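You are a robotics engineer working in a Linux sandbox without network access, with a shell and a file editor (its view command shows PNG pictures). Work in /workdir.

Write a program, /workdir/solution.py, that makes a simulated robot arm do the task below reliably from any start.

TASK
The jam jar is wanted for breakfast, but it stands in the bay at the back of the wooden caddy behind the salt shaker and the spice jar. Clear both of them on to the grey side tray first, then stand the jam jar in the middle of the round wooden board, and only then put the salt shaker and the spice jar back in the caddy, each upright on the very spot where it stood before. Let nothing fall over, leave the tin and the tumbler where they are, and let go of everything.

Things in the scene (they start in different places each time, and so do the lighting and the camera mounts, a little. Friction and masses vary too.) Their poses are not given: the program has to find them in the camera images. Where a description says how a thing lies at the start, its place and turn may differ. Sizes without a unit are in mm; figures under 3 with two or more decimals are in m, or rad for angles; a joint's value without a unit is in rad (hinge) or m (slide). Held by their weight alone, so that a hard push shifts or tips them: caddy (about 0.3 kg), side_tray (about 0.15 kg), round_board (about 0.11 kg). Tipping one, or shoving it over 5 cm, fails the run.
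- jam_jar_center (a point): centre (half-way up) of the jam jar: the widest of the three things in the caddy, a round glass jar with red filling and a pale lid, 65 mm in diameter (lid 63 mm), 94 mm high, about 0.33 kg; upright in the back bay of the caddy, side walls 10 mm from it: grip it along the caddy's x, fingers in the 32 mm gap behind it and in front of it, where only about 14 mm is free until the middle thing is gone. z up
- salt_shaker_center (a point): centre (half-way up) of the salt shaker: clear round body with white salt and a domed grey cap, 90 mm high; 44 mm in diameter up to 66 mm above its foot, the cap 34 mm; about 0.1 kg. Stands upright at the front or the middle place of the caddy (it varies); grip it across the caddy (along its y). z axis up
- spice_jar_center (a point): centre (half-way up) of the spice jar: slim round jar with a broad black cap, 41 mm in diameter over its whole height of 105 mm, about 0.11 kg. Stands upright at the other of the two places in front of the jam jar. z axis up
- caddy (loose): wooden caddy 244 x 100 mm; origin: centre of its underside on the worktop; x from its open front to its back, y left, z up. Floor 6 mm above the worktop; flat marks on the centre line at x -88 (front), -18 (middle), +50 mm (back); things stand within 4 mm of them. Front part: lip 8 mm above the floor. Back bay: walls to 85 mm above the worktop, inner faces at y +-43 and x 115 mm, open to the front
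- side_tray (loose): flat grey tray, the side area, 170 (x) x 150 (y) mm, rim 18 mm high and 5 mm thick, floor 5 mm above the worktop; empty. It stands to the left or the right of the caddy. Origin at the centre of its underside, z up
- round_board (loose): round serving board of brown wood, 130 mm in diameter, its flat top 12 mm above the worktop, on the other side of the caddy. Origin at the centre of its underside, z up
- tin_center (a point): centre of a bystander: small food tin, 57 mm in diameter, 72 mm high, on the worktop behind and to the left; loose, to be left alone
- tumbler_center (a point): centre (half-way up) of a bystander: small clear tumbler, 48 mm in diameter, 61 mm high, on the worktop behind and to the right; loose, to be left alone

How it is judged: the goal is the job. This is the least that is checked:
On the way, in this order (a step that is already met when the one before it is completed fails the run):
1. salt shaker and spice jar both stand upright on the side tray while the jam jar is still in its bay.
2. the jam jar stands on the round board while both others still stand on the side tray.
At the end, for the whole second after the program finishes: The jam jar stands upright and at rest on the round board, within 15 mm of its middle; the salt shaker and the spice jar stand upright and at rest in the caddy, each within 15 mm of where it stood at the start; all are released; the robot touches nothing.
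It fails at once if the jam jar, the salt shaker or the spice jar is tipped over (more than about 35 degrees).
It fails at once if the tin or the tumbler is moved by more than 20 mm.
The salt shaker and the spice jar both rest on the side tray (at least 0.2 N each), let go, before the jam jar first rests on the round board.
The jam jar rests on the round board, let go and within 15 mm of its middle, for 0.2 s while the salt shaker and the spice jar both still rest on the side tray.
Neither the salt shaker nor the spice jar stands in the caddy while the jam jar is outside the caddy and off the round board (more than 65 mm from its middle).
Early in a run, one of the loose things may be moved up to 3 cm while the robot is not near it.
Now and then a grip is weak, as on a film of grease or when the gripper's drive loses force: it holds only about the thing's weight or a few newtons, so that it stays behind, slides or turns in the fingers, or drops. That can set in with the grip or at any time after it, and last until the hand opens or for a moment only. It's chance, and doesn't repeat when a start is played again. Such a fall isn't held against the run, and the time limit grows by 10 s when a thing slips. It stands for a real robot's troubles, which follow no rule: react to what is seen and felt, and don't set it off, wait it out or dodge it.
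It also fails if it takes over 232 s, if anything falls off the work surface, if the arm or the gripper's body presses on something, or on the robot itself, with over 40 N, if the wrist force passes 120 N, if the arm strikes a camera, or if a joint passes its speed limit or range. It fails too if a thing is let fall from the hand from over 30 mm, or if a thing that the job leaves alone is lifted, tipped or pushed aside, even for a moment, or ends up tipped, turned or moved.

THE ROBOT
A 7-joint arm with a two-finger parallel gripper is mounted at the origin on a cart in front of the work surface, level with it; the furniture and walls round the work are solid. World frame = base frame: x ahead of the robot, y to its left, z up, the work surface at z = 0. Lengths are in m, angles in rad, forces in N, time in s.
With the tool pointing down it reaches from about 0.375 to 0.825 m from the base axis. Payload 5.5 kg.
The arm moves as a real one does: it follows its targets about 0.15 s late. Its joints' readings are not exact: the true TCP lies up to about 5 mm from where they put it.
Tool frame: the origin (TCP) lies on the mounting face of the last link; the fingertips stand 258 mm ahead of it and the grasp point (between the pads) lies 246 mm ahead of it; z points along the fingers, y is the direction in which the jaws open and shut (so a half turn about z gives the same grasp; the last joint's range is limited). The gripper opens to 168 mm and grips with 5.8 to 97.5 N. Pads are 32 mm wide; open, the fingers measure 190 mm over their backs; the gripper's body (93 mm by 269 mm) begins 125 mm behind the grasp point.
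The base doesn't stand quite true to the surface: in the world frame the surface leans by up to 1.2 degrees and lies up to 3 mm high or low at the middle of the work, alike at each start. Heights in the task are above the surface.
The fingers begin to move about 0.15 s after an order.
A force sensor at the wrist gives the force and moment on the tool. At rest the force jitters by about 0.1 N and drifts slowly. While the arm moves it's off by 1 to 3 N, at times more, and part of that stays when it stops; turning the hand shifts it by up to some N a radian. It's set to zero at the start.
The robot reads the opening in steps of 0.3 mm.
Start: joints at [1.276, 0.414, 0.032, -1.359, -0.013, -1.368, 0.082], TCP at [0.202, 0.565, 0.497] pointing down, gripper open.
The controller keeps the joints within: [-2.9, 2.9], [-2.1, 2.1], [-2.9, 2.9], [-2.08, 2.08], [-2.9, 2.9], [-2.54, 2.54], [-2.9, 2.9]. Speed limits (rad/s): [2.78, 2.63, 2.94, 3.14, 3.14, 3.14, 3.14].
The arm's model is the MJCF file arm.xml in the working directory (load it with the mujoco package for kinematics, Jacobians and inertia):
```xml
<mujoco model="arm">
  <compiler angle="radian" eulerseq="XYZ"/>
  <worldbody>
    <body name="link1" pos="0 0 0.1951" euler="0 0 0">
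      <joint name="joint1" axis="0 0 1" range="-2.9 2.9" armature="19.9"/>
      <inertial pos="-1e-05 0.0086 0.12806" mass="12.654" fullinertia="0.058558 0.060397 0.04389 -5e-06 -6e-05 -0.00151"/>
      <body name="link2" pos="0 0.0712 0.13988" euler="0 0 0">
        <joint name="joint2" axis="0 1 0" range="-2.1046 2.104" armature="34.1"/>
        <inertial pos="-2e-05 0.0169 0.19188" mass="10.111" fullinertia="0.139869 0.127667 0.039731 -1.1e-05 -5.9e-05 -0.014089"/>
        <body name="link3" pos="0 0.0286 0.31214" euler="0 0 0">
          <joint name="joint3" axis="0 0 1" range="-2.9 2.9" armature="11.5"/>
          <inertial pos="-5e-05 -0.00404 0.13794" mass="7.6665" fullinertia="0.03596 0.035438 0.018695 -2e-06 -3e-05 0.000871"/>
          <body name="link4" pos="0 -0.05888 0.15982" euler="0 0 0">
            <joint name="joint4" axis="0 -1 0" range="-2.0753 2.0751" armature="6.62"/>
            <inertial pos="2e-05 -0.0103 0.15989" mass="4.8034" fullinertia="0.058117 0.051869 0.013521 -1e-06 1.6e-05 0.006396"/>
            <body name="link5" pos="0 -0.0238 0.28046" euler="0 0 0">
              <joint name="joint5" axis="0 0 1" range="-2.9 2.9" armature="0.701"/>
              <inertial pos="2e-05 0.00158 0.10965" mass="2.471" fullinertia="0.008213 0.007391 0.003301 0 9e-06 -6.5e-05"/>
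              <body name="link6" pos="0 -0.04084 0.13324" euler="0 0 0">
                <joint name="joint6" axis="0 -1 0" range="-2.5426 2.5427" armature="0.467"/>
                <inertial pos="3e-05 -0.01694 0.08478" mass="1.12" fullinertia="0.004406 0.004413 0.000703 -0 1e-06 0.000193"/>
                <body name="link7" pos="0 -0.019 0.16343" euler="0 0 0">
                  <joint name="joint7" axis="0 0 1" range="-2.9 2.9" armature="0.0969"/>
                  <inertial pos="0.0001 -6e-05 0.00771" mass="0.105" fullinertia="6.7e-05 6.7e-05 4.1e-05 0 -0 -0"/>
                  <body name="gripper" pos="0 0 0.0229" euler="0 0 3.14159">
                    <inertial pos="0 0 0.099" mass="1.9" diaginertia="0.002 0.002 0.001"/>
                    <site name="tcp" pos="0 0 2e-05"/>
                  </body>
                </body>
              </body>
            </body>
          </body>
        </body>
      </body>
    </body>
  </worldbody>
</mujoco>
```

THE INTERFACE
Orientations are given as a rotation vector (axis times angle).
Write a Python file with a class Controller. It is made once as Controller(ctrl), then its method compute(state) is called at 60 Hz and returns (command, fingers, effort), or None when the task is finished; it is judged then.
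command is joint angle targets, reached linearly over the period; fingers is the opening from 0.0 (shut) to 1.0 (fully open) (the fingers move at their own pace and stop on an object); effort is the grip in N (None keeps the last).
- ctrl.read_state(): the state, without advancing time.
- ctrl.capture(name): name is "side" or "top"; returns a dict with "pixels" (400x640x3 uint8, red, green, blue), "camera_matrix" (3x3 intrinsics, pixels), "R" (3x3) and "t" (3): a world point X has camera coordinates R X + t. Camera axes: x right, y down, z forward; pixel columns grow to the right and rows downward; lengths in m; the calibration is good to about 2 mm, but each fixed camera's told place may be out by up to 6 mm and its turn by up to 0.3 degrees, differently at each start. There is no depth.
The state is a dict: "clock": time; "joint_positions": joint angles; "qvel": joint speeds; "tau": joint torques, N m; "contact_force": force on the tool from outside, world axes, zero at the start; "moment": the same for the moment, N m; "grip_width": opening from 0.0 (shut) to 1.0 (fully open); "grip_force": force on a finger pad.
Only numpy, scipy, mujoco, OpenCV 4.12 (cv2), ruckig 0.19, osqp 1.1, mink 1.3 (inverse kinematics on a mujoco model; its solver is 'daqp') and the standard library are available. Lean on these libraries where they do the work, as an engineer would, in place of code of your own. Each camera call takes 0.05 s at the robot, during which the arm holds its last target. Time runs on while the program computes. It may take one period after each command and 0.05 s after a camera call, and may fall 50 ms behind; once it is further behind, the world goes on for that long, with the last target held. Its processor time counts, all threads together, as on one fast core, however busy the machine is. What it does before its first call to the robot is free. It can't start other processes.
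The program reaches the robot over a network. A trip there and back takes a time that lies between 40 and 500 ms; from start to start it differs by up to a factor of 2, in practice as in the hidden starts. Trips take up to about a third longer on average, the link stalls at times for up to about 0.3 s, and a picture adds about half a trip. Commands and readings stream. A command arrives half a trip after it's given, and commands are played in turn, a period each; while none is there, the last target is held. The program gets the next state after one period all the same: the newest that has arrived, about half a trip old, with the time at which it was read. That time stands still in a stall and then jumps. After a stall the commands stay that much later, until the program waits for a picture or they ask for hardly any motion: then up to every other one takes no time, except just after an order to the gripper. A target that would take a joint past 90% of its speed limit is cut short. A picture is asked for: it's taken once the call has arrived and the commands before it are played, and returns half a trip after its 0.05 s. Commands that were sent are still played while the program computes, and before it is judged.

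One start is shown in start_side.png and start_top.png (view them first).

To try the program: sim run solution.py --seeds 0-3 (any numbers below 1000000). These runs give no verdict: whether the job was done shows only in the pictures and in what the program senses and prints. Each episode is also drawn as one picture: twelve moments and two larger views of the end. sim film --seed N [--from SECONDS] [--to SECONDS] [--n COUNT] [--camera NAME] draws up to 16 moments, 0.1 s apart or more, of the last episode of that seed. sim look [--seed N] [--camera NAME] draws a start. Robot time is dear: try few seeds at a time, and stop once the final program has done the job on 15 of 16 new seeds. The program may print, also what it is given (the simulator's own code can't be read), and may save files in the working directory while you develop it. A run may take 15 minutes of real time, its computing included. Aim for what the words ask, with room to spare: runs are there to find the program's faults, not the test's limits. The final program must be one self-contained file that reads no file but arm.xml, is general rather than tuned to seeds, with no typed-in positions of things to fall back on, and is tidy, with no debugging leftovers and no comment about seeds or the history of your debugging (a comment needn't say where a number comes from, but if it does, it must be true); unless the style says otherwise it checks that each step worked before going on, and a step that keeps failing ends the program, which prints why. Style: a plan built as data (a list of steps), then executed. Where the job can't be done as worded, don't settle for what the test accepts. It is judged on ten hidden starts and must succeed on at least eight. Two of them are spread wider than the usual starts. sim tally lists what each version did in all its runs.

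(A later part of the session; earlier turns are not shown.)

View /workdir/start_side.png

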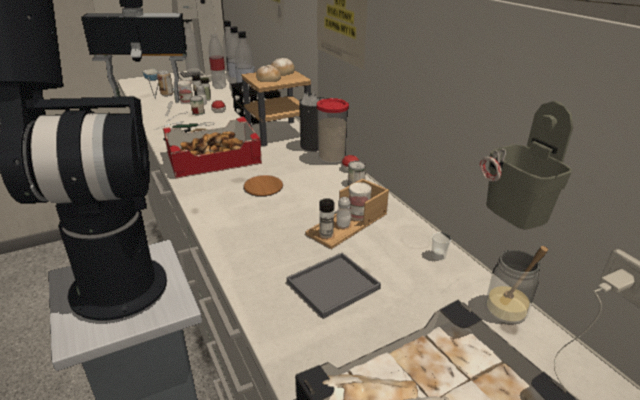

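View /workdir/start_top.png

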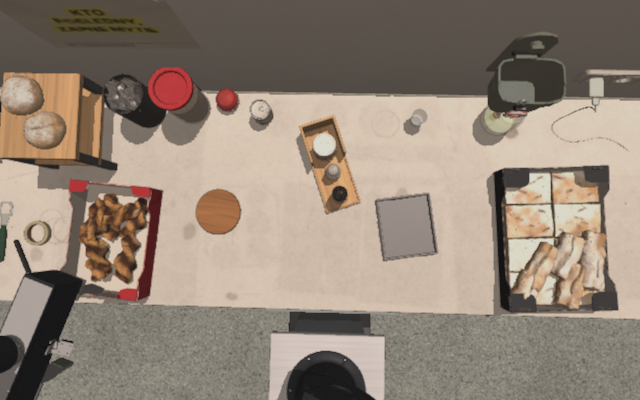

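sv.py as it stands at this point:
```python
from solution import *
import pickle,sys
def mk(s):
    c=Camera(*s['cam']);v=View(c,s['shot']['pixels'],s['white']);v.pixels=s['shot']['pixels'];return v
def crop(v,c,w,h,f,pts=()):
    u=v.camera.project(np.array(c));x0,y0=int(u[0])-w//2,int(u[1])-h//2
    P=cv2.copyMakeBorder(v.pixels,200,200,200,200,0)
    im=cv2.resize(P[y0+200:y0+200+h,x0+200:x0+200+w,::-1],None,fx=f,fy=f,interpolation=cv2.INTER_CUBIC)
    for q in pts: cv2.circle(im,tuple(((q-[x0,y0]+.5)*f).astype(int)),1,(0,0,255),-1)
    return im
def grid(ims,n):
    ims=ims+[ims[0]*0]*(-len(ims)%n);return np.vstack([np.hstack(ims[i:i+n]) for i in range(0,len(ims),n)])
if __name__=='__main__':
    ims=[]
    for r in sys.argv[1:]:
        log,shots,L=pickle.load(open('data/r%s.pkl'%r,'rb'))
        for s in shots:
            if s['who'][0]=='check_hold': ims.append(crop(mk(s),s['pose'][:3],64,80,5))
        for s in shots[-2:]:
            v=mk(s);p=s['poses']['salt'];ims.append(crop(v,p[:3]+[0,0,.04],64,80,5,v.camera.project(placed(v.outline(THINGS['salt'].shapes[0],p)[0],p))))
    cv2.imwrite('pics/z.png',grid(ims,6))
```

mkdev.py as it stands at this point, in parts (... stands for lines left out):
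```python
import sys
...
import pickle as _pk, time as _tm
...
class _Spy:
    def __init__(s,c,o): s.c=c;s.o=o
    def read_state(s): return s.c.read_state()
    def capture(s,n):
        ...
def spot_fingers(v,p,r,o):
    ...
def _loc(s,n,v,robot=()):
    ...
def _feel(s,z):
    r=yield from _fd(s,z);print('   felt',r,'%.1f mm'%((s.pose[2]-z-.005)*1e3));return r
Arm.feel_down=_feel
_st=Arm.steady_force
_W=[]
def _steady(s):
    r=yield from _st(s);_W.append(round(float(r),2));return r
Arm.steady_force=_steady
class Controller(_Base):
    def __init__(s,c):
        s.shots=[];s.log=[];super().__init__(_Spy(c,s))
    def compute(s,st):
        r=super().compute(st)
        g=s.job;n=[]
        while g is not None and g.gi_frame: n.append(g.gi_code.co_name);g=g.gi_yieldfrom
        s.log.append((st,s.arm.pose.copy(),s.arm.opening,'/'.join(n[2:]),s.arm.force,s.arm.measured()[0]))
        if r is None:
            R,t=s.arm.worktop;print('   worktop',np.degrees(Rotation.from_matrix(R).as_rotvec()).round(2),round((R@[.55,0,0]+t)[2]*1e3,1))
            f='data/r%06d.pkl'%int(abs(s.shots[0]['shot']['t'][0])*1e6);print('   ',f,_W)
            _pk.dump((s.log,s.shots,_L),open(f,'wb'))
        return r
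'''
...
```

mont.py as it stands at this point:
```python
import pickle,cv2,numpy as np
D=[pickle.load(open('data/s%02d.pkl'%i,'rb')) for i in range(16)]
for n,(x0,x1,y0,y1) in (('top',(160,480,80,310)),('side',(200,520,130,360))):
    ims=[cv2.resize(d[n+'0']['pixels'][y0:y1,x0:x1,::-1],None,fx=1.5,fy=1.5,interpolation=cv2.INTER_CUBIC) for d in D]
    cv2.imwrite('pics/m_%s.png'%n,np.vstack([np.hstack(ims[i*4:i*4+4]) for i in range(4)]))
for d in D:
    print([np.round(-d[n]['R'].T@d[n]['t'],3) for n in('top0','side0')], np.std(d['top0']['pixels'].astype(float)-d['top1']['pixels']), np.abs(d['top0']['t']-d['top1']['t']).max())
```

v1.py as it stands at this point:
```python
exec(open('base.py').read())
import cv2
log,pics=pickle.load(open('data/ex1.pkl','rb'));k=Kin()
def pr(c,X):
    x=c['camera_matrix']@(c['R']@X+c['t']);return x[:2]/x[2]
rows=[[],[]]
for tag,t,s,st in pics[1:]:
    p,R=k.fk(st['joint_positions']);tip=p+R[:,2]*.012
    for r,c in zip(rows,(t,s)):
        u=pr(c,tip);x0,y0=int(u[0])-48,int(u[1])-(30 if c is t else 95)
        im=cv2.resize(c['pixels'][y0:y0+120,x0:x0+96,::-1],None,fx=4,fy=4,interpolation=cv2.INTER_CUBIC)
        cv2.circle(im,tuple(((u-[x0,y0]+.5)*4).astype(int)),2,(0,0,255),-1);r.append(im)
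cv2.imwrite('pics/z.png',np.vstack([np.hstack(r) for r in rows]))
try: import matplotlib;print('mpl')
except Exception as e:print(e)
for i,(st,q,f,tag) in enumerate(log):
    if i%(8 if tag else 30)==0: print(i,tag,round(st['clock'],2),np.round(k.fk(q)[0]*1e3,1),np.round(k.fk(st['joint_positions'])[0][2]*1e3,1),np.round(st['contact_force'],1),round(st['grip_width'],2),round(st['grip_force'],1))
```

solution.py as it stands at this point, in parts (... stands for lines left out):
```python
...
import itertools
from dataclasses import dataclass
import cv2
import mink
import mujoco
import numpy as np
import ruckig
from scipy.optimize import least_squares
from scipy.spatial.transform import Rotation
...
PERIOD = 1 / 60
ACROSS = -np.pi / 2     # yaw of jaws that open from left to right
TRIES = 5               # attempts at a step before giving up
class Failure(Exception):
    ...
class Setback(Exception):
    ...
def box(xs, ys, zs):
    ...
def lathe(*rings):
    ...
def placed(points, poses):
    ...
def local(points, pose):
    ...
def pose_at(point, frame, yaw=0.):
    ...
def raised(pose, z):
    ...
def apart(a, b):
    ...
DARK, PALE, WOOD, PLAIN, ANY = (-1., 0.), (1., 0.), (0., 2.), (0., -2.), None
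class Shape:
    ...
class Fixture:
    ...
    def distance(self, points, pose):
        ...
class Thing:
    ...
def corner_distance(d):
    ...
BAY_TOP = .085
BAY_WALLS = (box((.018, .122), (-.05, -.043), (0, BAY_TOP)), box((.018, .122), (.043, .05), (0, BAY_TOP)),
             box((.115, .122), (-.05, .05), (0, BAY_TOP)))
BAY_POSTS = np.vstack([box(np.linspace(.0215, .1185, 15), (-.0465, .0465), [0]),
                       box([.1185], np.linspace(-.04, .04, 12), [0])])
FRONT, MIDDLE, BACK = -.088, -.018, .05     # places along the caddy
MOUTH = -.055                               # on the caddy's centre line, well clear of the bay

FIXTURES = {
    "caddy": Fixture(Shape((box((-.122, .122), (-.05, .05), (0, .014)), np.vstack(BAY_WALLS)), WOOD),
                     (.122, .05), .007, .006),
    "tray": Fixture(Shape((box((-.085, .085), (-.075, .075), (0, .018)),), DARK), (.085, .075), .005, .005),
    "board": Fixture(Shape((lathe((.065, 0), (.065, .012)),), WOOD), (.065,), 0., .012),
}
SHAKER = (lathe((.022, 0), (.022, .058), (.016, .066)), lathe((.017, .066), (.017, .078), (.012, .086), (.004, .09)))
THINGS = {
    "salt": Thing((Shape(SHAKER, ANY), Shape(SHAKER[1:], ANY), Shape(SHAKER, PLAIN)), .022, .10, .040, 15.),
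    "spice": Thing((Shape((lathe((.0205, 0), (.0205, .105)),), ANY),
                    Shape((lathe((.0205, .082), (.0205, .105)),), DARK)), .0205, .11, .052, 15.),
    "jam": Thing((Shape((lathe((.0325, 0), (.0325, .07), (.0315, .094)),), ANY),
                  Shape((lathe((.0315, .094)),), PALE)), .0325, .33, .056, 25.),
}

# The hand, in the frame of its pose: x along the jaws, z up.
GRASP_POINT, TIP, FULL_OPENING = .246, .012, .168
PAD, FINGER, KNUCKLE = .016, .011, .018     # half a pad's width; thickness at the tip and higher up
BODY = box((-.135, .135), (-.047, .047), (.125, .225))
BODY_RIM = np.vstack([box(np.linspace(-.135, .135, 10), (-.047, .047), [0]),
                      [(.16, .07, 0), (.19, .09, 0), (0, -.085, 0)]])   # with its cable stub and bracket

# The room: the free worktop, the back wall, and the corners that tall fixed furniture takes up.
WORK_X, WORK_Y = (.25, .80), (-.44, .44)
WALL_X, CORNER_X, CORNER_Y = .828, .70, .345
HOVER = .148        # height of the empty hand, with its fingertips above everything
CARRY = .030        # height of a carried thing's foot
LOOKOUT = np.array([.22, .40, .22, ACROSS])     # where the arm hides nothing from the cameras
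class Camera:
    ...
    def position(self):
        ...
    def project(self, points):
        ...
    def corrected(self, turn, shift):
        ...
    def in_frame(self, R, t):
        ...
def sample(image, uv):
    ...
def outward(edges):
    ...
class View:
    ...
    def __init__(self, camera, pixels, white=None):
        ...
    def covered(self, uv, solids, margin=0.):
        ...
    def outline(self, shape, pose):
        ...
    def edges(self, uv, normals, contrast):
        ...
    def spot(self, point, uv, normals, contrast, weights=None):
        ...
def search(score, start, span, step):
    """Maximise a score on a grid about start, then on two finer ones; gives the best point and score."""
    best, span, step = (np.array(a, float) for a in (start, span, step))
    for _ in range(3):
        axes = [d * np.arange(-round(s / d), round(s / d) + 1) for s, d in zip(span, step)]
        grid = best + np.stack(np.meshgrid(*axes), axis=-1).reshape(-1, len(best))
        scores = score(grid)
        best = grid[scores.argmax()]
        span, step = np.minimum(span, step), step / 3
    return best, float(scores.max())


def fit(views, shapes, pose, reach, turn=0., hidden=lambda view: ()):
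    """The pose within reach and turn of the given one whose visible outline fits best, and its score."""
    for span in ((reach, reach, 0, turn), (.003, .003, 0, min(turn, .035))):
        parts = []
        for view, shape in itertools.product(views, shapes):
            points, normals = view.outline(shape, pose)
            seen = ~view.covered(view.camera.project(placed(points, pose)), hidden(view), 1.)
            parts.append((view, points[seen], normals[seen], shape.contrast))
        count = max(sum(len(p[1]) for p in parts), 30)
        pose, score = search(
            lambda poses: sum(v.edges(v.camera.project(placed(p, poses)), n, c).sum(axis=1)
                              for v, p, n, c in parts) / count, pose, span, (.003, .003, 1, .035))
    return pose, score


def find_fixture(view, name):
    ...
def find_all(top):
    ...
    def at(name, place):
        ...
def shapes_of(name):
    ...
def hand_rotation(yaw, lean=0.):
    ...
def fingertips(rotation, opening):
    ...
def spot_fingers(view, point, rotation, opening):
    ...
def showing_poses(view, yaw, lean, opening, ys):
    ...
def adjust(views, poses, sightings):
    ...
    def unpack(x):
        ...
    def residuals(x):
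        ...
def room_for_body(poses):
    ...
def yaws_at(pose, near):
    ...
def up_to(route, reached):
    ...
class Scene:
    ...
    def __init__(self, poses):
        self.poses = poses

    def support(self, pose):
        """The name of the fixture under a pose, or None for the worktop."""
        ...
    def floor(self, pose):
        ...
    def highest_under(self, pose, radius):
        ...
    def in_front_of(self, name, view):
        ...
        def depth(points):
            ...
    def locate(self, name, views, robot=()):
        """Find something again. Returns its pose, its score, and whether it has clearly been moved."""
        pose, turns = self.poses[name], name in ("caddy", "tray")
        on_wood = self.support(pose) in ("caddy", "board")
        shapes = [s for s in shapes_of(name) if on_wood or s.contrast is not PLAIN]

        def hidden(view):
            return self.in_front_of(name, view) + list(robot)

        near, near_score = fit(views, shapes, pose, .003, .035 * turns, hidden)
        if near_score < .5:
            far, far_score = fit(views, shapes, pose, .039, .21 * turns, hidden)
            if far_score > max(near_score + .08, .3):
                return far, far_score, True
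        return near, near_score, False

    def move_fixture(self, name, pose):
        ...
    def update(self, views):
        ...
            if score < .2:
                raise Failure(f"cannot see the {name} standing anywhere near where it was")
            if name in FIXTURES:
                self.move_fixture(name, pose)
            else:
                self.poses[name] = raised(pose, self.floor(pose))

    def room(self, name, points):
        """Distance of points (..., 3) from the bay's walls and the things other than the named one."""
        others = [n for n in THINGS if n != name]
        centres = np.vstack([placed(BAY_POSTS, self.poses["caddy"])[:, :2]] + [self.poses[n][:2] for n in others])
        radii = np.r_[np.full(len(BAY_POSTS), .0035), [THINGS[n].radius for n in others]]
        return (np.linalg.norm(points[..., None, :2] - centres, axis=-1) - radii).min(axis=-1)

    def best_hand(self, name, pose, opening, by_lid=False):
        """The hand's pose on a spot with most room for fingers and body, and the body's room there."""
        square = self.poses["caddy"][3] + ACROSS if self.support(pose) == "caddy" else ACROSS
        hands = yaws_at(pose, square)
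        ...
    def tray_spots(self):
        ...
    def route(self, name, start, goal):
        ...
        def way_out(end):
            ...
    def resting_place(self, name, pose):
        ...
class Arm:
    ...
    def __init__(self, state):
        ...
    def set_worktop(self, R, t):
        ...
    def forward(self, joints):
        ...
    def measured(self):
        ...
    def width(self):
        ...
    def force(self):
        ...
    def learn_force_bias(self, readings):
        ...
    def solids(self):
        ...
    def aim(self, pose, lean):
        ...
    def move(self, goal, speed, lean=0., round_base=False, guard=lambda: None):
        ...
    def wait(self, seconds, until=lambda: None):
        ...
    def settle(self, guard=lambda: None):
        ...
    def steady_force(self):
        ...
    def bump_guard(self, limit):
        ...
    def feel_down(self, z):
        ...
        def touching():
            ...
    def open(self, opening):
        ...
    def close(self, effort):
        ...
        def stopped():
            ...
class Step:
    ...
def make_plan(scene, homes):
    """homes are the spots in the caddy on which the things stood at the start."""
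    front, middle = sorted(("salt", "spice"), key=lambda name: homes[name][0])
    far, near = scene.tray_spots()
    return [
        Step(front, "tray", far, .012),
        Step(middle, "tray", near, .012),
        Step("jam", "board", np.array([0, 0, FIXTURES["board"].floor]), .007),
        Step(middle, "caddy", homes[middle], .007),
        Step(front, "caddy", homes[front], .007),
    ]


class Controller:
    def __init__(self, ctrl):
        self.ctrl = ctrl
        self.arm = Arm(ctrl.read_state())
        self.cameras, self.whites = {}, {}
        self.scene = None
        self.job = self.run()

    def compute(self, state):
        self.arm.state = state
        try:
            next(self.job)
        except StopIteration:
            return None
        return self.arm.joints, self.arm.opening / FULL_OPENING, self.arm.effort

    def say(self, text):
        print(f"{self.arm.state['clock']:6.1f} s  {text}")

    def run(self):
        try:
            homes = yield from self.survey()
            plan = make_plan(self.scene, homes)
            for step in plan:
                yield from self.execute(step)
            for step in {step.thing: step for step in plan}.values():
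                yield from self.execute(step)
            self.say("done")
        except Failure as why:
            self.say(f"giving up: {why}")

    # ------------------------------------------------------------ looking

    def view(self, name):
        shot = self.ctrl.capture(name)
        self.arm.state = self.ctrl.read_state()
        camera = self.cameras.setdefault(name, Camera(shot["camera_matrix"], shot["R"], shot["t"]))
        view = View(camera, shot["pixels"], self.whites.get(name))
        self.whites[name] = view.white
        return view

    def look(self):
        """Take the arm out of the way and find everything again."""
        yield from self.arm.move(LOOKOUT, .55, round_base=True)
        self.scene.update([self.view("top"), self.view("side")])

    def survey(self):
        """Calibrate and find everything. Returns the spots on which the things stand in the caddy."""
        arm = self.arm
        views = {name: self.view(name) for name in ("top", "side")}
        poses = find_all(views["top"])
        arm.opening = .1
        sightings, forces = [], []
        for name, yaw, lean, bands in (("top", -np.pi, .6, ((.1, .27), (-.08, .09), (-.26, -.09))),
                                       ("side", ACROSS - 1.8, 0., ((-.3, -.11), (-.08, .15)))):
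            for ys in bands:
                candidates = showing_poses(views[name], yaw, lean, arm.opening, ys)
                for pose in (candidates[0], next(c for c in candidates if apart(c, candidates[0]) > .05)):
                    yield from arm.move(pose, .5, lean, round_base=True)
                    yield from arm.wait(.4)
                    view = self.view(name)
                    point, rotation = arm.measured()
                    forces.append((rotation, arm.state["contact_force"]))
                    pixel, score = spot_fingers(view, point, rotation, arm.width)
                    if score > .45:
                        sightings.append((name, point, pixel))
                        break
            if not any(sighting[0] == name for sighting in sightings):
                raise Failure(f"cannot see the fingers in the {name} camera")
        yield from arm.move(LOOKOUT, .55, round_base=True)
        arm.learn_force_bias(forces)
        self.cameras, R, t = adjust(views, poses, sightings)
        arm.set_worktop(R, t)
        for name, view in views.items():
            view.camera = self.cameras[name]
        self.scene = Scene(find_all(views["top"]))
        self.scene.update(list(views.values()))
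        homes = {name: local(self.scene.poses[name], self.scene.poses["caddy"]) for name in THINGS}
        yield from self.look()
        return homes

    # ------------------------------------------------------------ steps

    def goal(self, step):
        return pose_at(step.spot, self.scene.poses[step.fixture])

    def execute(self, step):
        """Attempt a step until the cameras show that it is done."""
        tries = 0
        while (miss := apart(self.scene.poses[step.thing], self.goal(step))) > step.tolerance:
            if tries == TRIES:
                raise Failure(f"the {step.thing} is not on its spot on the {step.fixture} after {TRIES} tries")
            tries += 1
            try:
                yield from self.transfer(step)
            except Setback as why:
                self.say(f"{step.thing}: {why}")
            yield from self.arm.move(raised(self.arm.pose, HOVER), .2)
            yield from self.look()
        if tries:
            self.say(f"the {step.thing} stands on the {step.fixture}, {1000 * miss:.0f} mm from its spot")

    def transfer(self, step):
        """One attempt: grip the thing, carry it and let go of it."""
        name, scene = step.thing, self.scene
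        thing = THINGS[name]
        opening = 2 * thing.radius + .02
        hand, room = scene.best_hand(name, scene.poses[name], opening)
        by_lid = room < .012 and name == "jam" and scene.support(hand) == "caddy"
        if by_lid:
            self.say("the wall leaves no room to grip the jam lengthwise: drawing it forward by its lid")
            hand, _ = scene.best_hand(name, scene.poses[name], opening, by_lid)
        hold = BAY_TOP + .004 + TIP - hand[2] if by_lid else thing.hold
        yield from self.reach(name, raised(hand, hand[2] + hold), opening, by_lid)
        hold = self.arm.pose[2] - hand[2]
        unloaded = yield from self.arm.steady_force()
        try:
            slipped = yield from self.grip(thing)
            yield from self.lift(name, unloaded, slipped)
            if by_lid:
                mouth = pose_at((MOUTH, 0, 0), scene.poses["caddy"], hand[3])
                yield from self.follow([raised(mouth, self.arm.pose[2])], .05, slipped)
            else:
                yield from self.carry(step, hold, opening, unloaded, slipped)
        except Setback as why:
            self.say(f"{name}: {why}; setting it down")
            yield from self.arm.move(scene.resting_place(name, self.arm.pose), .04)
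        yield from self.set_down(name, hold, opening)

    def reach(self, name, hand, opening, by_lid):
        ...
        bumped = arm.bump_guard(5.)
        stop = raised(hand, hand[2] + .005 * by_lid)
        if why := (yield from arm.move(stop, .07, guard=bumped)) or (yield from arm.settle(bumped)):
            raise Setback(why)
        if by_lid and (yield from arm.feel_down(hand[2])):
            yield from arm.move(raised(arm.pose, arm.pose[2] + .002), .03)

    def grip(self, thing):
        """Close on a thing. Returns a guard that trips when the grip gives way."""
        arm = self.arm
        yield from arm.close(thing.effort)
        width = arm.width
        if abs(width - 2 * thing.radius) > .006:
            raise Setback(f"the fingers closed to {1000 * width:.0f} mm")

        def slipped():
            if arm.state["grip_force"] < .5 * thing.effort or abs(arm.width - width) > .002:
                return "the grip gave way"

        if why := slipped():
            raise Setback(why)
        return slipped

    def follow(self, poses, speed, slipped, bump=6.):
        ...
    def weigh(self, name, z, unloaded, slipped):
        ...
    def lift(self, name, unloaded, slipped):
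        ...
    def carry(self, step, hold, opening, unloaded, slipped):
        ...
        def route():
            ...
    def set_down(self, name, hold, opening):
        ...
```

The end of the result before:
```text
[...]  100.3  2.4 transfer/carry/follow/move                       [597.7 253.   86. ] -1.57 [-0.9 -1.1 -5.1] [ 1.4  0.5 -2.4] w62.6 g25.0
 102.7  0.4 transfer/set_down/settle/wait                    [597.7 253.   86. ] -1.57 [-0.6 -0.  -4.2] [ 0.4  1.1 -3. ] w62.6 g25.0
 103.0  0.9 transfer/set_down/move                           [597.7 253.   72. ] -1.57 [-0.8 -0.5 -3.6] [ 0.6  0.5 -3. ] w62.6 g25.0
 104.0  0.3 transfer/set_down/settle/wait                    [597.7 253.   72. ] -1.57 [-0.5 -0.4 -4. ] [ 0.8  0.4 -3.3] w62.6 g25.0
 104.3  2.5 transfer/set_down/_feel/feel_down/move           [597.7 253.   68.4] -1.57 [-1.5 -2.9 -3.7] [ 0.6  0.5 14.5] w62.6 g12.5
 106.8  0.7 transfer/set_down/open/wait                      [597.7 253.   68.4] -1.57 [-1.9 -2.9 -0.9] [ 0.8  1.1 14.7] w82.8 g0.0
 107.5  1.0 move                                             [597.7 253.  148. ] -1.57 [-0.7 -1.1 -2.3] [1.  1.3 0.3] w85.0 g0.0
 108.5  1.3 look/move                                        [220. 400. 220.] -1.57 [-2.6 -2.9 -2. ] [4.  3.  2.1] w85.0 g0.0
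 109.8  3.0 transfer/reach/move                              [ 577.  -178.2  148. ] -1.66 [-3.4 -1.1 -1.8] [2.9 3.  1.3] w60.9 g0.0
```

```bash
cd /workdir; python - <<'E'
s=open('mkdev.py').read()
s=s.replace("class Controller(_Base):",'''class Controller(_Base):
    def set_down(s,name,*a):
        yield from super().set_down(name,*a)
        s.last=name,s.arm.pose.copy()
    def look(s):
        yield from super().look()
        if getattr(s,'last',None):
            print('   seen-hand',s.last[0],((s.scene.poses[s.last[0]]-s.last[1])[:2]*1e3).round(1),'at',s.last[1].round(2));s.last=None''')
open('mkdev.py','w').write(s)
E
python mkdev.py; sim run dev.py --seeds 8-11 | grep -v -e 'felt True' -e 'stands on'
```

```text
seed 8: ran (145.14 s, 1.73 s of it while the program computed)
  peaks (forces smoothed over 0.04 s; joint_speed as a share of its limit): {'wrist_N': 16.24, 'joint_speed': 0.48}
  printed:
       fingers [0.54 0.18 0.16] [ 1.08 -0.33] 0.43
       fingers [0.58 0.14 0.16] [ 1.5  -0.17] 0.54
       fingers [0.54 0.04 0.16] [ 0.42 -0.58] 0.58
       fingers [ 0.54 -0.18  0.16] [1.67 0.25] 0.63
       fingers [ 0.48 -0.12  0.16] [2.67 0.33] 0.66
       fingers [ 0.56 -0.08  0.16] [2.83 1.17] 0.73
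       locate tray 2 0 0.69 True [16.7  4.3  0.  -3.9]
       seen-hand salt [0.7 0. ] at [ 0.45  0.35  0.05 -1.57]
       seen-hand spice [1.7 2.3] at [ 0.52  0.35  0.06 -1.57]
       locate jam 1 7 0.35 False [-3.3 -6.3  0.   0. ]
       seen-hand jam [-2.7 -2. ] at [ 0.34 -0.37  0.07 -1.57]
       seen-hand spice [-1.7 -0.7] at [ 0.5  -0.06  0.06 -1.7 ]
       locate salt 1 7 0.55 False [1.7 8.3 0.  0. ]
       seen-hand salt [-0.3  1. ] at [ 0.43 -0.05  0.05 -1.7 ]
     143.3 s  done
       worktop [ 0.29 -0.12  0.  ] -5.9
        data/r014639.pkl [0.15, -0.74, -0.88, -0.03, -1.02, -0.87, 0.07, -2.98, -2.91, 0.02, -1.02, -0.94, 0.1, -0.84, -0.56]
seed 9: ran (140.09 s, 1.71 s of it while the program computed)
  peaks (forces smoothed over 0.04 s; joint_speed as a share of its limit): {'wrist_N': 14.28, 'joint_speed': 0.5}
  printed:
       fingers [0.54 0.18 0.16] [-1.42 -3.58] 0.69
       fingers [0.54 0.   0.16] [-1.17 -3.25] 0.69
       fingers [ 0.54 -0.2   0.16] [-0.33 -2.83] 0.67
       fingers [ 0.48 -0.14  0.16] [-1.42 -0.58] 0.75
       fingers [ 0.48 -0.02  0.16] [-1.67 -1.  ] 0.75
       locate tray 2 0 0.7 True [-13.3  19.7   0.   -3.9]
       locate salt 2 0 0.51 False [-2.  -3.7  0.   0. ]
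       seen-hand salt [-2.  -3.2] at [ 0.45  0.36  0.05 -1.57]
       seen-hand spice [1.  0.3] at [ 0.38  0.34  0.06 -1.57]
       seen-hand jam [-3.3 -1.7] at [ 0.33 -0.33  0.07 -1.57]
       seen-hand spice [-1.  -1.3] at [ 0.51 -0.1   0.06 -1.7 ]
       locate salt 1 7 0.58 False [2.3 6.3 0.  0. ]
       seen-hand salt [ 2.3 -1. ] at [ 0.44 -0.09  0.05 -1.7 ]
     138.3 s  done
       worktop [0.39 0.02 0.  ] -4.2
        data/r021147.pkl [-0.16, -0.96, -1.14, -0.29, -1.15, -1.34, -0.22, -4.2, -4.01, -0.0, -1.3, -1.22, -0.35, -1.07, -1.08]
seed 10: ran (161.39 s, 1.64 s of it while the program computed)
  peaks (forces smoothed over 0.04 s; joint_speed as a share of its limit): {'wrist_N': 17.57, 'joint_speed': 0.47}
  printed:
       fingers [0.54 0.18 0.16] [-1.08 -0.83] 0.56
       fingers [ 0.54 -0.04  0.16] [-0.83 -0.58] 0.61
       fingers [ 0.54 -0.1   0.16] [-0.83 -0.42] 0.62
       fingers [ 0.54 -0.28  0.16] [-1.08 -2.67] 0.48
       fingers [0.5  0.02 0.16] [-0.83 -2.75] 0.59
       locate board 2 0 0.54 False [-13.7  10.3   0.    0. ]
       seen-hand salt [-1.3  3.3] at [ 0.43 -0.26  0.05 -1.57]
       seen-hand spice [-0.7 -2. ] at [ 0.51 -0.24  0.06 -1.57]
      65.4 s  the wall leaves no room to grip the jam lengthwise: drawing it forward by its lid
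       locate jam 1 7 0.46 False [-3.3 -5.   0.   0. ]
       felt False -5.0 mm
       seen-hand jam [ 1.3 -1.3] at [ 0.61  0.06  0.1  -1.69]
       seen-hand jam [ 1.3 -0.7] at [ 0.47  0.34  0.07 -1.57]
       seen-hand spice [ 1.3 -1.3] at [ 0.65  0.07  0.06 -1.43]
       seen-hand salt [0.3 1. ] at [ 0.58  0.06  0.04 -1.43]
     159.6 s  done
       worktop [ 0.61 -0.17  0.  ] -4.0
        data/r004883.pkl [-0.08, -1.04, -0.82, 0.14, -1.12, -0.91, 0.31, -3.46, 0.19, -3.38, -3.18, 0.23, -0.98, -0.95, 0.36, -0.78, -0.57]
seed 11: ran (163.61 s, 2.09 s of it while the program computed)
  peaks (forces smoothed over 0.04 s; joint_speed as a share of its limit): {'wrist_N': 15.0, 'joint_speed': 0.49}
  printed:
       fingers [0.54 0.14 0.16] [-0.25  2.17] 0.73
       fingers [ 0.48 -0.08  0.16] [0.33 2.33] 0.76
       fingers [ 0.5  -0.12  0.16] [0.5  2.33] 0.75
       fingers [ 0.5  -0.3   0.16] [ 1.25 -2.83] 0.71
       fingers [ 0.44 -0.08  0.16] [ 0.75 -2.08] 0.61
       locate tray 2 0 0.61 True [  5.7 -20.3   0.   -3.9]
       locate salt 1 7 0.45 False [2.  4.7 0.  0. ]
       locate tray 2 7 0.57 False [ -4.3  -2.3   0.  -54.4]
       seen-hand salt [ 0.3 -1. ] at [ 0.41  0.34  0.05 -1.57]
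       locate spice 1 7 0.69 False [2.3 3.3 0.  0. ]
       seen-hand spice [ 0.  -0.7] at [ 0.49  0.32  0.06 -1.57]
      65.9 s  the wall leaves no room to grip the jam lengthwise: drawing it forward by its lid
       felt False -5.0 mm
       seen-hand jam [ 0.4 -1.1] at [ 0.58  0.06  0.1  -1.85]
       locate jam 2 0 0.59 False [-1.7 -4.   0.   0. ]
       seen-hand jam [-1.3 -3.3] at [ 0.62 -0.24  0.07 -1.83]
       locate spice 1 7 0.54 False [1.7 6.3 0.  0. ]
       seen-hand spice [-0.6 -2.3] at [ 0.62  0.05  0.06 -1.85]
       locate salt 1 7 0.53 False [ 2.3 10.3  0.   0. ]
       seen-hand salt [-1.7 -3. ] at [ 0.55  0.07  0.04 -1.85]
     161.7 s  done
       worktop [ 0.13 -0.14  0.  ] -2.1
        data/r006659.pkl [0.24, -1.04, -0.82, 0.18, -0.82, -0.78, 0.33, -3.81, 0.27, -3.74, -3.86, 0.45, -0.66, -0.75, 0.26, -0.59, -0.82]
seed 8 drawn, picture: /workdir/pics/film_33_8.png
seed 9 drawn, picture: /workdir/pics/film_33_9.png
seed 10 drawn, picture: /workdir/pics/film_33_10.png
seed 11 drawn, picture: /workdir/pics/film_33_11.png
4 run
```

```bash
cd /workdir; python - <<'E'
s=open('solution.py').read()
def rep(a,b):
    global s
    assert s.count(a)==1,a
    s=s.replace(a,b)
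rep("span, step = np.minimum(span, step), step / 3","span, step = np.minimum(span, step * 2 / 3), step / 3")
rep("for span in ((reach, reach, 0, turn), (.003, .003, 0, min(turn, .035))):","for span in ((reach, reach, 0, turn), (.001, .001, 0, min(turn, .012))):")
rep("SHAKER = (lathe((.022, 0), (.022, .058), (.016, .066)), lathe((.017, .066), (.017, .078), (.012, .086), (.004, .09)))",
"""SHAKER = (lathe((.021, .004), (.022, .055), (.016, .066)),      # its clear foot hardly shows
          lathe((.017, .066), (.017, .078), (.012, .086), (.004, .09)))""")
rep('''        if near_score < .5:
            far, far_score = fit(views, shapes, pose, .039, .21 * turns, hidden)
            if far_score > max(near_score + .08, .3):
                return far, far_score, True
''','''        far, far_score = fit(views, shapes, pose, .039, .105 * turns, hidden)
        if far_score > max(near_score + .06, .3):
            return far, far_score, apart(far, pose) > .009
''')
rep('''
# The hand, in the frame''','''BYSTANDERS = {"tin": (.0285, .072, 1), "tumbler": (.024, .061, -1)}     # radius, height, left or right

# The hand, in the frame''')
rep('''        self.poses = poses

''','''        self.poses = poses
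        self.bystanders = []    # (pose, radius)

''')
rep('''    def room(self, name, points):
        """Distance of points (..., 3) from the bay's walls and the things other than the named one."""
        others = [n for n in THINGS if n != name]
        centres = np.vstack([placed(BAY_POSTS, self.poses["caddy"])[:, :2]] + [self.poses[n][:2] for n in others])
        radii = np.r_[np.full(len(BAY_POSTS), .0035), [THINGS[n].radius for n in others]]
''','''    def find_bystanders(self, views):
        """Search the back of the worktop, off the fixtures, for the tin and the tumbler."""
        for radius, height, side in BYSTANDERS.values():
            shapes = [Shape((lathe((radius, 0), (radius, height)),), ANY), Shape((lathe((radius, height)),), ANY)]
            fits = [fit(views, shapes, np.array([x, side * y, 0, 0]), .045)
                    for x, y in itertools.product((.66, .75), (.07, .16, .25, .34))]
            free = [(pose, score) for pose, score in fits if pose[0] < WALL_X - radius and all(
                f.distance(pose, self.poses[n]) > radius - .005 for n, f in FIXTURES.items())]
            self.bystanders += [(pose, radius) for pose, score in free if score > .33]

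    def room(self, name, points):
        """Distance of points (..., 3) from all that is too tall to carry the named thing over."""
        discs = [(post, .0035) for post in placed(BAY_POSTS, self.poses["caddy"])] + self.bystanders
        discs += [(self.poses[n], thing.radius) for n, thing in THINGS.items() if n != name]
        centres, radii = np.array([centre[:2] for centre, _ in discs]), np.array([r for _, r in discs])
''')
open('solution.py','w').write(s)
E
cat > t4.py <<'E'
from sv import *
import glob,time
np.set_printoptions(precision=3,suppress=True,linewidth=200)
ims=[]
for i in range(16):
    d=pickle.load(open('data/s%02d.pkl'%i,'rb'));V={}
    for n in('top','side'):
        c=d[n+'0'];V[n]=View(Camera(c['camera_matrix'],c['R'],c['t']),c['pixels']);V[n].pixels=c['pixels']
    cams,R,t=adjust(V,find_all(V['top']),[])
    for n in V:V[n].camera=cams[n]
    sc=Scene(find_all(V['top']));t0=time.process_time();sc.update(list(V.values()));t1=time.process_time();sc.find_bystanders(list(V.values()))
    print(i,'%.2f %.2f'%(t1-t0,time.process_time()-t1),[p[:2] for p,r in sc.bystanders])
    ims.append(crop(V['top'],[.72,0,0],320,90,2,[q for p,r in sc.bystanders for q in V['top'].camera.project(placed(lathe((r,.065)),p))]))
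cv2.imwrite('pics/z.png',grid(ims,3))
for f in glob.glob('data/r*.pkl'):
    log,shots,L=pickle.load(open(f,'rb'));o=[]
    for s in shots[:9]:
        c=s['shot'];v=View(Camera(c['camera_matrix'],c['R'],c['t']),c['pixels'])
        if s is shots[0]: P=find_all(v);continue
        if s['name']=='top':o.append((round(s['state']['clock'],1),[int(1e3*apart(fit([v],shapes_of(n),P[n],.036)[0],P[n])) for n in FIXTURES]))
    print(f,o)
E
python t4.py
```

View /workdir/pics/z.png

```text
0 0.59 0.47 [array([0.729, 0.209]), array([0.742, 0.232]), array([0.793, 0.291]), array([ 0.748, -0.206])]
1 0.51 0.43 [array([0.741, 0.182]), array([0.789, 0.292]), array([0.789, 0.292]), array([ 0.747, -0.237])]
2 0.52 0.45 [array([0.773, 0.209]), array([0.776, 0.215]), array([0.794, 0.292]), array([ 0.674, -0.021]), array([ 0.701, -0.278]), array([ 0.712, -0.262])]
3 0.51 0.44 [array([0.709, 0.221]), array([0.724, 0.242]), array([0.794, 0.291]), array([ 0.708, -0.225]), array([ 0.715, -0.231])]
4 0.50 0.45 [array([0.767, 0.203]), array([0.767, 0.203]), array([0.788, 0.291]), array([ 0.766, -0.185])]
5 0.53 0.42 [array([0.758, 0.185]), array([0.789, 0.289]), array([0.79 , 0.291]), array([ 0.764, -0.206]), array([ 0.764, -0.206])]
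6 0.56 0.43 [array([0.75 , 0.176]), array([0.793, 0.292]), array([0.793, 0.292]), array([ 0.767, -0.229])]
7 0.54 0.44 [array([0.705, 0.146]), array([0.734, 0.205]), array([0.734, 0.204]), array([0.789, 0.293]), array([ 0.701, -0.231]), array([ 0.734, -0.199]), array([ 0.73 , -0.201])]
8 0.52 0.45 [array([0.72 , 0.209]), array([0.731, 0.227]), array([0.794, 0.291]), array([ 0.763, -0.196]), array([ 0.763, -0.201])]
9 0.52 0.47 [array([0.709, 0.194]), array([0.741, 0.205]), array([0.741, 0.205]), array([0.793, 0.296]), array([ 0.747, -0.191])]
10 0.52 0.52 [array([0.755, 0.22 ]), array([0.789, 0.293]), array([ 0.774, -0.194])]
11 0.59 0.48 [array([0.677, 0.141]), array([0.709, 0.229]), array([0.717, 0.174]), array([0.785, 0.288]), array([0.785, 0.291]), array([ 0.728, -0.209]), array([ 0.727, -0.216])]
12 0.55 0.47 [array([0.77 , 0.191]), array([0.79 , 0.295]), array([0.791, 0.295]), array([ 0.766, -0.162])]
13 0.51 0.45 [array([0.742, 0.205]), array([0.742, 0.205]), array([0.792, 0.293]), array([ 0.747, -0.209]), array([ 0.756, -0.219])]
14 0.53 0.45 [array([0.763, 0.193]), array([0.788, 0.296]), array([0.788, 0.296]), array([ 0.771, -0.167])]
15 0.50 0.41 [array([0.704, 0.169]), array([0.709, 0.205]), array([0.729, 0.209]), array([0.729, 0.21 ]), array([0.789, 0.295]), array([ 0.717, -0.205]), array([ 0.717, -0.205])]
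data/r021147.pkl [(4.6, [0, 24, 0]), (6.3, [0, 23, 0]), (8.1, [25, 23, 0]), (14.7, [0, 23, 0])]
data/r004883.pkl [(4.8, [0, 0, 18]), (6.7, [0, 0, 16]), (8.2, [0, 0, 14]), (15.5, [0, 0, 17])]
data/r014639.pkl [(4.8, [0, 30, 0]), (6.2, [0, 17, 0]), (7.9, [0, 17, 0]), (9.7, [0, 17, 0]), (16.6, [0, 17, 0])]
data/r006659.pkl [(5.1, [0, 20, 0]), (7.2, [0, 23, 0]), (8.7, [0, 22, 0]), (16.3, [0, 21, 0])]
data/r018995.pkl [(5.0, [0, 0, 2]), (6.6, [0, 18, 46]), (8.7, [0, 18, 0]), (16.0, [0, 18, 0])]
data/r015134.pkl [(4.7, [0, 0, 0]), (6.5, [0, 20, 3]), (8.4, [1, 20, 10]), (15.3, [0, 20, 0])]
```

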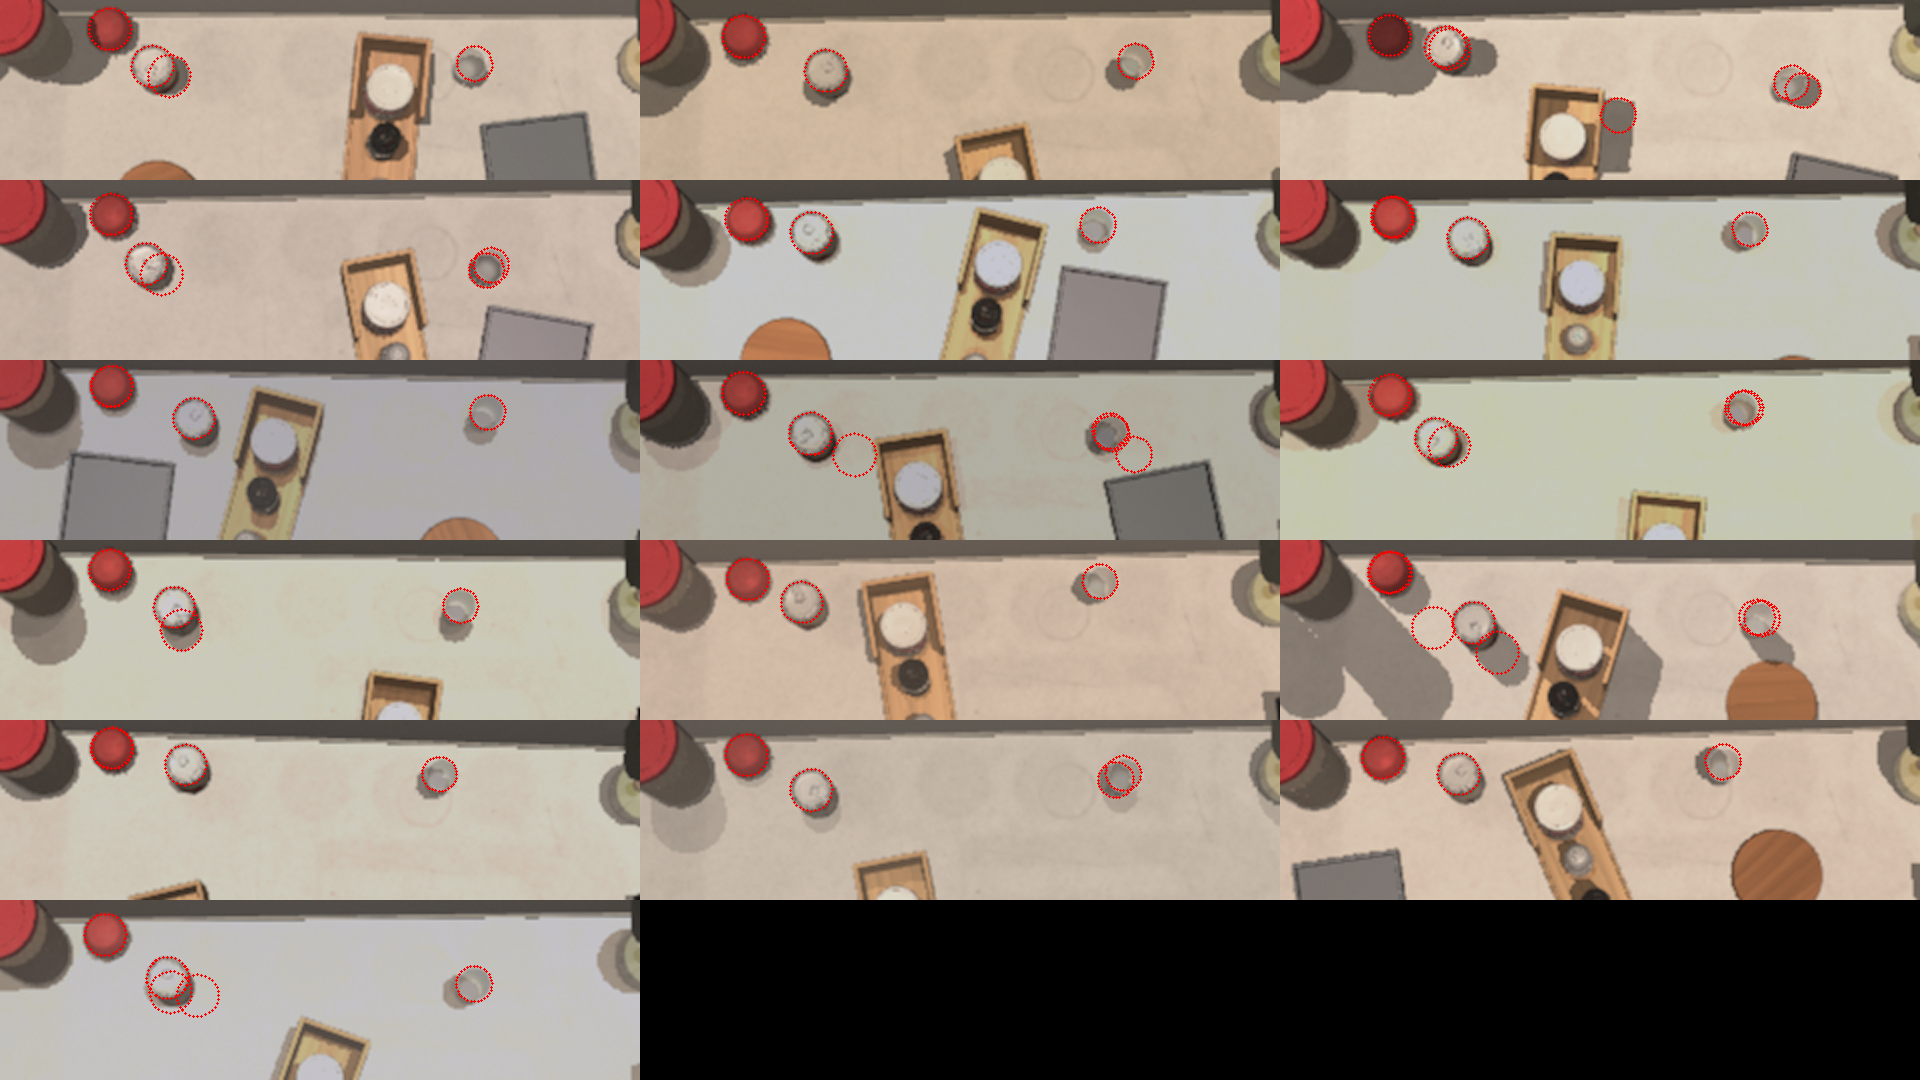

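```bash
cd /workdir; python - <<'E'
s=open('solution.py').read()
def rep(a,b):
    global s
    assert s.count(a)==1,a
    s=s.replace(a,b)
rep('''        far, far_score = fit(views, shapes, pose, .039, .105 * turns, hidden)
        if far_score > max(near_score + .06, .3):
            return far, far_score, apart(far, pose) > .009
''','''        if near_score < .58:
            far, far_score = fit(views, shapes, pose, .039, .105 * turns, hidden)
            if far_score > max(near_score + .06, .3):
                return far, far_score, apart(far, pose) > .009
''')
rep('''            self.bystanders += [(pose, radius) for pose, score in free if score > .33]
''','''            best = max([.4] + [score for _, score in free])
            self.bystanders += [(pose, radius) for pose, score in free if score > .8 * best]
''')
i=s.index("    def look(self)");j=s.index("    # ------------------------------------------------------------ steps")
s=s[:i]+'''    def views(self):
        return {name: self.view(name) for name in ("top", "side")}

    def look(self):
        """Take the arm out of the way and find everything again."""
        yield from self.arm.move(raised(self.arm.pose, max(self.arm.pose[2], HOVER)), .2)
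        yield from self.arm.move(LOOKOUT, .55, round_base=True)
        self.scene.update(self.views().values())

    def show_fingers(self, backgrounds):
        """Show the fingertips to each camera in several places. Returns (camera, grasp point, pixel) triples."""
        arm = self.arm
        arm.opening = .1
        sightings, forces = [], []
        for name, yaw, lean, bands in (("top", -np.pi, .6, ((.1, .27), (-.08, .09), (-.26, -.09))),
                                       ("side", -3.37, 0., ((-.3, -.11), (-.08, .15)))):
            for ys in bands:
                candidates = showing_poses(backgrounds[name], yaw, lean, arm.opening, ys)
                for pose in (candidates[0], next(c for c in candidates if apart(c, candidates[0]) > .05)):
                    yield from arm.move(pose, .5, lean, round_base=True)
                    yield from arm.wait(.4)
                    view = self.view(name)
                    point, rotation = arm.measured()
                    forces.append((rotation, arm.state["contact_force"]))
                    pixel, score = spot_fingers(view, point, rotation, arm.width)
                    if score > .45:
                        sightings.append((name, point, pixel))
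                        break
            if not any(sighting[0] == name for sighting in sightings):
                raise Failure(f"cannot see the fingers in the {name} camera")
        arm.learn_force_bias(forces)
        return sightings

    def survey(self):
        """Calibrate and find everything. Returns the spots on which the things stood in the caddy at the start."""
        first = self.views()
        scene = Scene(find_all(first["top"]))
        sightings = yield from self.show_fingers(first)
        yield from self.arm.move(LOOKOUT, .55, round_base=True)
        latest = self.views()
        scene.update([latest["top"]])
        self.cameras, R, t = adjust(latest, scene.poses, sightings)
        self.arm.set_worktop(R, t)
        for name, camera in self.cameras.items():
            first[name].camera = latest[name].camera = camera

        self.scene = scene = Scene(find_all(first["top"]))
        scene.update(first.values())
        homes = {name: local(scene.poses[name], scene.poses["caddy"]) for name in THINGS}
        scene.update(latest.values())
        scene.find_bystanders(latest.values())
        return homes

    def trim_calibration(self, name, hand):
        """The jaws centre a thing, so its offset along them from where it was let go is calibration error."""
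        jaws = np.array([np.cos(hand[3]), np.sin(hand[3]), 0])
        error = (self.scene.poses[name] - hand)[:3] @ jaws
        if abs(error) < .012:
            R, t = self.arm.worktop
            self.arm.set_worktop(R, t - R @ (.5 * error * jaws))

'''+s[j:]
rep('''            try:
                yield from self.transfer(step)
            except Setback as why:
                self.say(f"{step.thing}: {why}")
            yield from self.arm.move(raised(self.arm.pose, HOVER), .2)
            yield from self.look()
''','''            released_at = None
            try:
                released_at = yield from self.transfer(step, recheck=tries == 1)
            except Setback as why:
                self.say(f"{step.thing}: {why}")
            yield from self.look()
            if released_at is not None:
                self.trim_calibration(step.thing, released_at)
''')
i=s.index("    def transfer(self");j=s.index("    def grip(self")
s=s[:i]+'''    def transfer(self, step, recheck):
        """One attempt: grip the thing, carry it and let go. Returns the hand's pose if all went smoothly."""
        arm, scene, name = self.arm, self.scene, step.thing
        thing, foot = THINGS[name], scene.poses[name]
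        opening = 2 * thing.radius + .02
        hand, room = scene.best_hand(name, foot, opening)
        by_lid = room < .012 and name == "jam" and scene.support(foot) == "caddy"
        if by_lid:
            self.say("the wall leaves no room to grip the jam lengthwise: drawing it forward by its lid")
            hand, _ = scene.best_hand(name, foot, opening, by_lid)

        arm.opening = opening
        yield from arm.move(raised(hand, HOVER), .55, round_base=True)
        if recheck:
            yield from self.check_unmoved(name)
        yield from arm.open(opening)
        if by_lid:
            yield from self.lower_to_lid()
        else:
            yield from self.lower(foot[2] + thing.hold)
        hold = arm.pose[2] - foot[2]
        unloaded = yield from arm.steady_force()

        try:
            slipped = yield from self.grip(thing)
            yield from self.lift(name, unloaded, slipped)
            if by_lid:
                mouth = pose_at((MOUTH, 0, 0), scene.poses["caddy"], hand[3])
                yield from self.follow([raised(mouth, arm.pose[2])], .05, slipped)
            else:
                yield from self.carry(step, hold, opening, unloaded, slipped)
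        except Setback as why:
            self.say(f"{name}: {why}; setting it down")
            yield from arm.move(scene.resting_place(name, arm.pose), .04)
            yield from self.set_down(name, hold, opening)
            return None
        yield from self.set_down(name, hold, opening)
        return arm.pose

    def check_unmoved(self, name):
        """From just above a thing, make sure that it is still where it was last seen."""
        yield from self.arm.wait(.25)
        view = self.view("side")
        for watched in filter(None, (self.scene.support(self.scene.poses[name]), name)):
            if self.scene.locate(watched, [view], self.arm.solids())[2]:
                raise Setback(f"the {watched} seems to have been moved")

    def lower(self, z):
        """Bring the open fingers down."""
        bumped = self.arm.bump_guard(5.)
        yield from self.arm.move(raised(self.arm.pose, z), .07, guard=bumped)
        if why := (yield from self.arm.settle(bumped)):
            raise Setback(why)

    def lower_to_lid(self):
        """Bring the open fingers down until their tips are just above the bay's walls."""
        arm, z = self.arm, BAY_TOP + .004 + TIP
        yield from self.lower(z + .003)
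        if (yield from arm.feel_down(z)):
            yield from arm.move(raised(arm.pose, arm.pose[2] + .002), .03)

'''+s[j:]
open('solution.py','w').write(s)
E
cat > inj.py <<'E'

_C2=Controller
class Controller(_C2):
    # (transfer number, phase, seconds into phase, duration of loosened fingers, hidden from the program)
    FAULTS=[(1,'lift/follow',0.0,.8,True),(2,'carry/follow',1.3,.25,True),(4,'carry/follow',1.6,9,False),(6,'carry/follow',1.2,.25,True),(8,'carry/weigh/_steady',1.2,.25,False)]
    n=0;t0=None;saved=None;k=0
    def transfer(s,*a,**k):
        s.n+=1;s.t0=None;s.k=0
        return (yield from super().transfer(*a,**k))
    def compute(s,st):
        f=next((f for f in s.FAULTS if f[0]==s.n),None)
        if f and s.t0 is None and s.log and f[1] in s.log[-1][3]: s.t0=0;s.saved=dict(st)
        on=False
        if f and s.t0 is not None:
            s.t0+=1/60;on=f[2]<s.t0<f[2]+f[3] and s.arm.opening==0
            if on and not s.k: s.k=1;print('   INJECT',f,round(st['clock'],1))
            if f[4] and f[2]<s.t0<f[2]+f[3]+1.2 and s.arm.opening==0:
                st=dict(st,grip_width=s.saved['grip_width'],grip_force=s.saved['grip_force'])
            s.mask=f[4] and f[2]<s.t0<f[2]+f[3]+1.2
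        r=super().compute(st)
        if r is not None and on: r=(r[0],s.saved['grip_width']+.0015/.168,r[2])
        return r
E
python mkdev.py inj.py; sim run dev.py --seeds 2-3 | grep -v fingers
```

```text
seed 2: stopped at 232.01 s: out of time (232.01 s, 1.97 s of it while the program computed)
  peaks (forces smoothed over 0.04 s; joint_speed as a share of its limit): {'wrist_N': 58.29, 'joint_speed': 0.45}
  printed:
       locate board 1 0 0.64 True [ 9.7 27.   0.   0. ]
       locate board 2 0 0.55 True [ 9.7 26.3  0.   0. ]
       INJECT (1, 'lift/follow', 0.0, 0.8, True) 21.3
      23.5 s  salt: the grip gave way; setting it down
       felt False -5.0 mm
       seen-hand salt [-0.3 -1.3] at [ 0.5   0.07  0.04 -1.69]
       INJECT (2, 'carry/follow', 1.3, 0.25, True) 44.5
      46.2 s  salt: the grip gave way; setting it down
       seen-hand salt [-0.7  0.3] at [ 0.51 -0.09  0.06 -1.61]
       locate tray 2 7 0.59 False [1.3 4.7 0.  3.9]
       felt True -0.0 mm
       seen-hand salt [-1.7 -2. ] at [ 0.55 -0.33  0.06 -1.57]
      76.3 s  the salt stands on the tray, 3 mm from its spot
       INJECT (4, 'carry/follow', 1.6, 9, False) 85.7
      86.4 s  spice: the grip gave way; setting it down
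       felt False -5.0 mm
       locate caddy 2 0 0.62 False [-0.7 -5.7  0.  50.6]
       locate spice 2 0 0.73 False [4.3 7.3 0.  0. ]
       seen-hand spice [ 4.2 -1.3] at [ 0.53  0.05  0.05 -1.67]
       locate tray 2 7 0.57 False [1.  5.3 0.  3.9]
       felt True 0.8 mm
       seen-hand spice [-1.7 -1.7] at [ 0.48 -0.31  0.06 -1.57]
     120.4 s  the spice stands on the tray, 2 mm from its spot
       INJECT (6, 'carry/follow', 1.2, 0.25, True) 129.8
     130.5 s  jam: the hand bumped into something; setting it down
       locate jam 2 0 0.54 False [-4.3 -1.   0.   0. ]
       seen-hand jam [-4.3 -1. ] at [ 0.54  0.06  0.09 -3.2 ]
       locate board 2 7 0.44 False [ 4.  -5.7  0.   0. ]
       felt True -0.7 mm
       seen-hand jam [0.7 1.7] at [ 0.52  0.4   0.07 -1.57]
     160.9 s  the jam stands on the board, 1 mm from its spot
       locate tray 1 7 0.6 False [1. 4. 0. 0.]
       INJECT (8, 'carry/weigh/_steady', 1.2, 0.25, False) 176.1
     176.8 s  spice: the grip gave way; setting it down
       locate caddy 2 0 0.36 True [  10.    28.3    0.  -155.6]
       locate spice 2 0 0.67 True [-13.  -40.3   0.    0. ]
       seen-hand spice [-4.6 -2.5] at [ 0.53  0.04  0.08 -1.63]
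       felt True -0.2 mm
       locate caddy 2 0 0.62 False [   1.3    7.     0.  -132.2]
       locate spice 2 0 0.69 False [-0.3 -7.3  0.   0. ]
       seen-hand spice [1.9 1.9] at [ 0.58  0.09  0.06 -1.79]
       felt True 0.1 mm
       seen-hand spice [-0.3 -1.7] at [ 0.58  0.1   0.06 -1.92]
     219.2 s  the spice stands on the caddy, 2 mm from its spot
seed 3: ran (85.64 s, 2.56 s of it while the program computed)
  peaks (forces smoothed over 0.04 s; joint_speed as a share of its limit): {'wrist_N': 55.71, 'joint_speed': 0.52}
  printed:
       locate tray 1 0 0.64 True [-19.7   0.3   0.    0. ]
       locate tray 2 0 0.69 True [-20.    0.7   0.    3.9]
       INJECT (1, 'lift/follow', 0.0, 0.8, True) 23.0
       seen-hand spice [ 0.7 -2.3] at [ 0.52 -0.1   0.07 -1.4 ]
       INJECT (2, 'carry/follow', 1.3, 0.25, True) 41.9
      44.7 s  spice: the grip gave way; setting it down
       locate salt 2 0 0.51 False [0.7 4.  0.  0. ]
       locate spice 2 0 0.23 False [2.7 3.3 0.  0. ]
       seen-hand spice [2.7 3.3] at [ 0.54 -0.18  0.08 -1.56]
      54.9 s  spice: the hand bumped into something
       locate salt 2 0 0.52 True [-1.3 13.7  0.   0. ]
       locate spice 2 0 0.32 True [17.7 41.7  0.   0. ]
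       locate spice 2 0 0.34 False [ 7.3 -3.3  0.   0. ]
       seen-hand spice [ 9.3 -6.4] at [ 0.55 -0.12  0.06 -1.13]
       locate spice 2 0 0.36 False [ 5.3 -4.7  0.   0. ]
       seen-hand spice [ 5.3 -4.7] at [ 0.56 -0.12  0.06 -1.03]
      83.8 s  giving up: the spice is not on its spot on the tray after 5 tries
       worktop [ 0.3  -0.02  0.  ] -3.8
        data/r016281.pkl [-0.13, 33.38, 0.08, -1.17, 0.21, -0.01]
seed 2 drawn, picture: /workdir/pics/film_35_2.png
seed 3 drawn, picture: /workdir/pics/film_35_3.png
2 run
```

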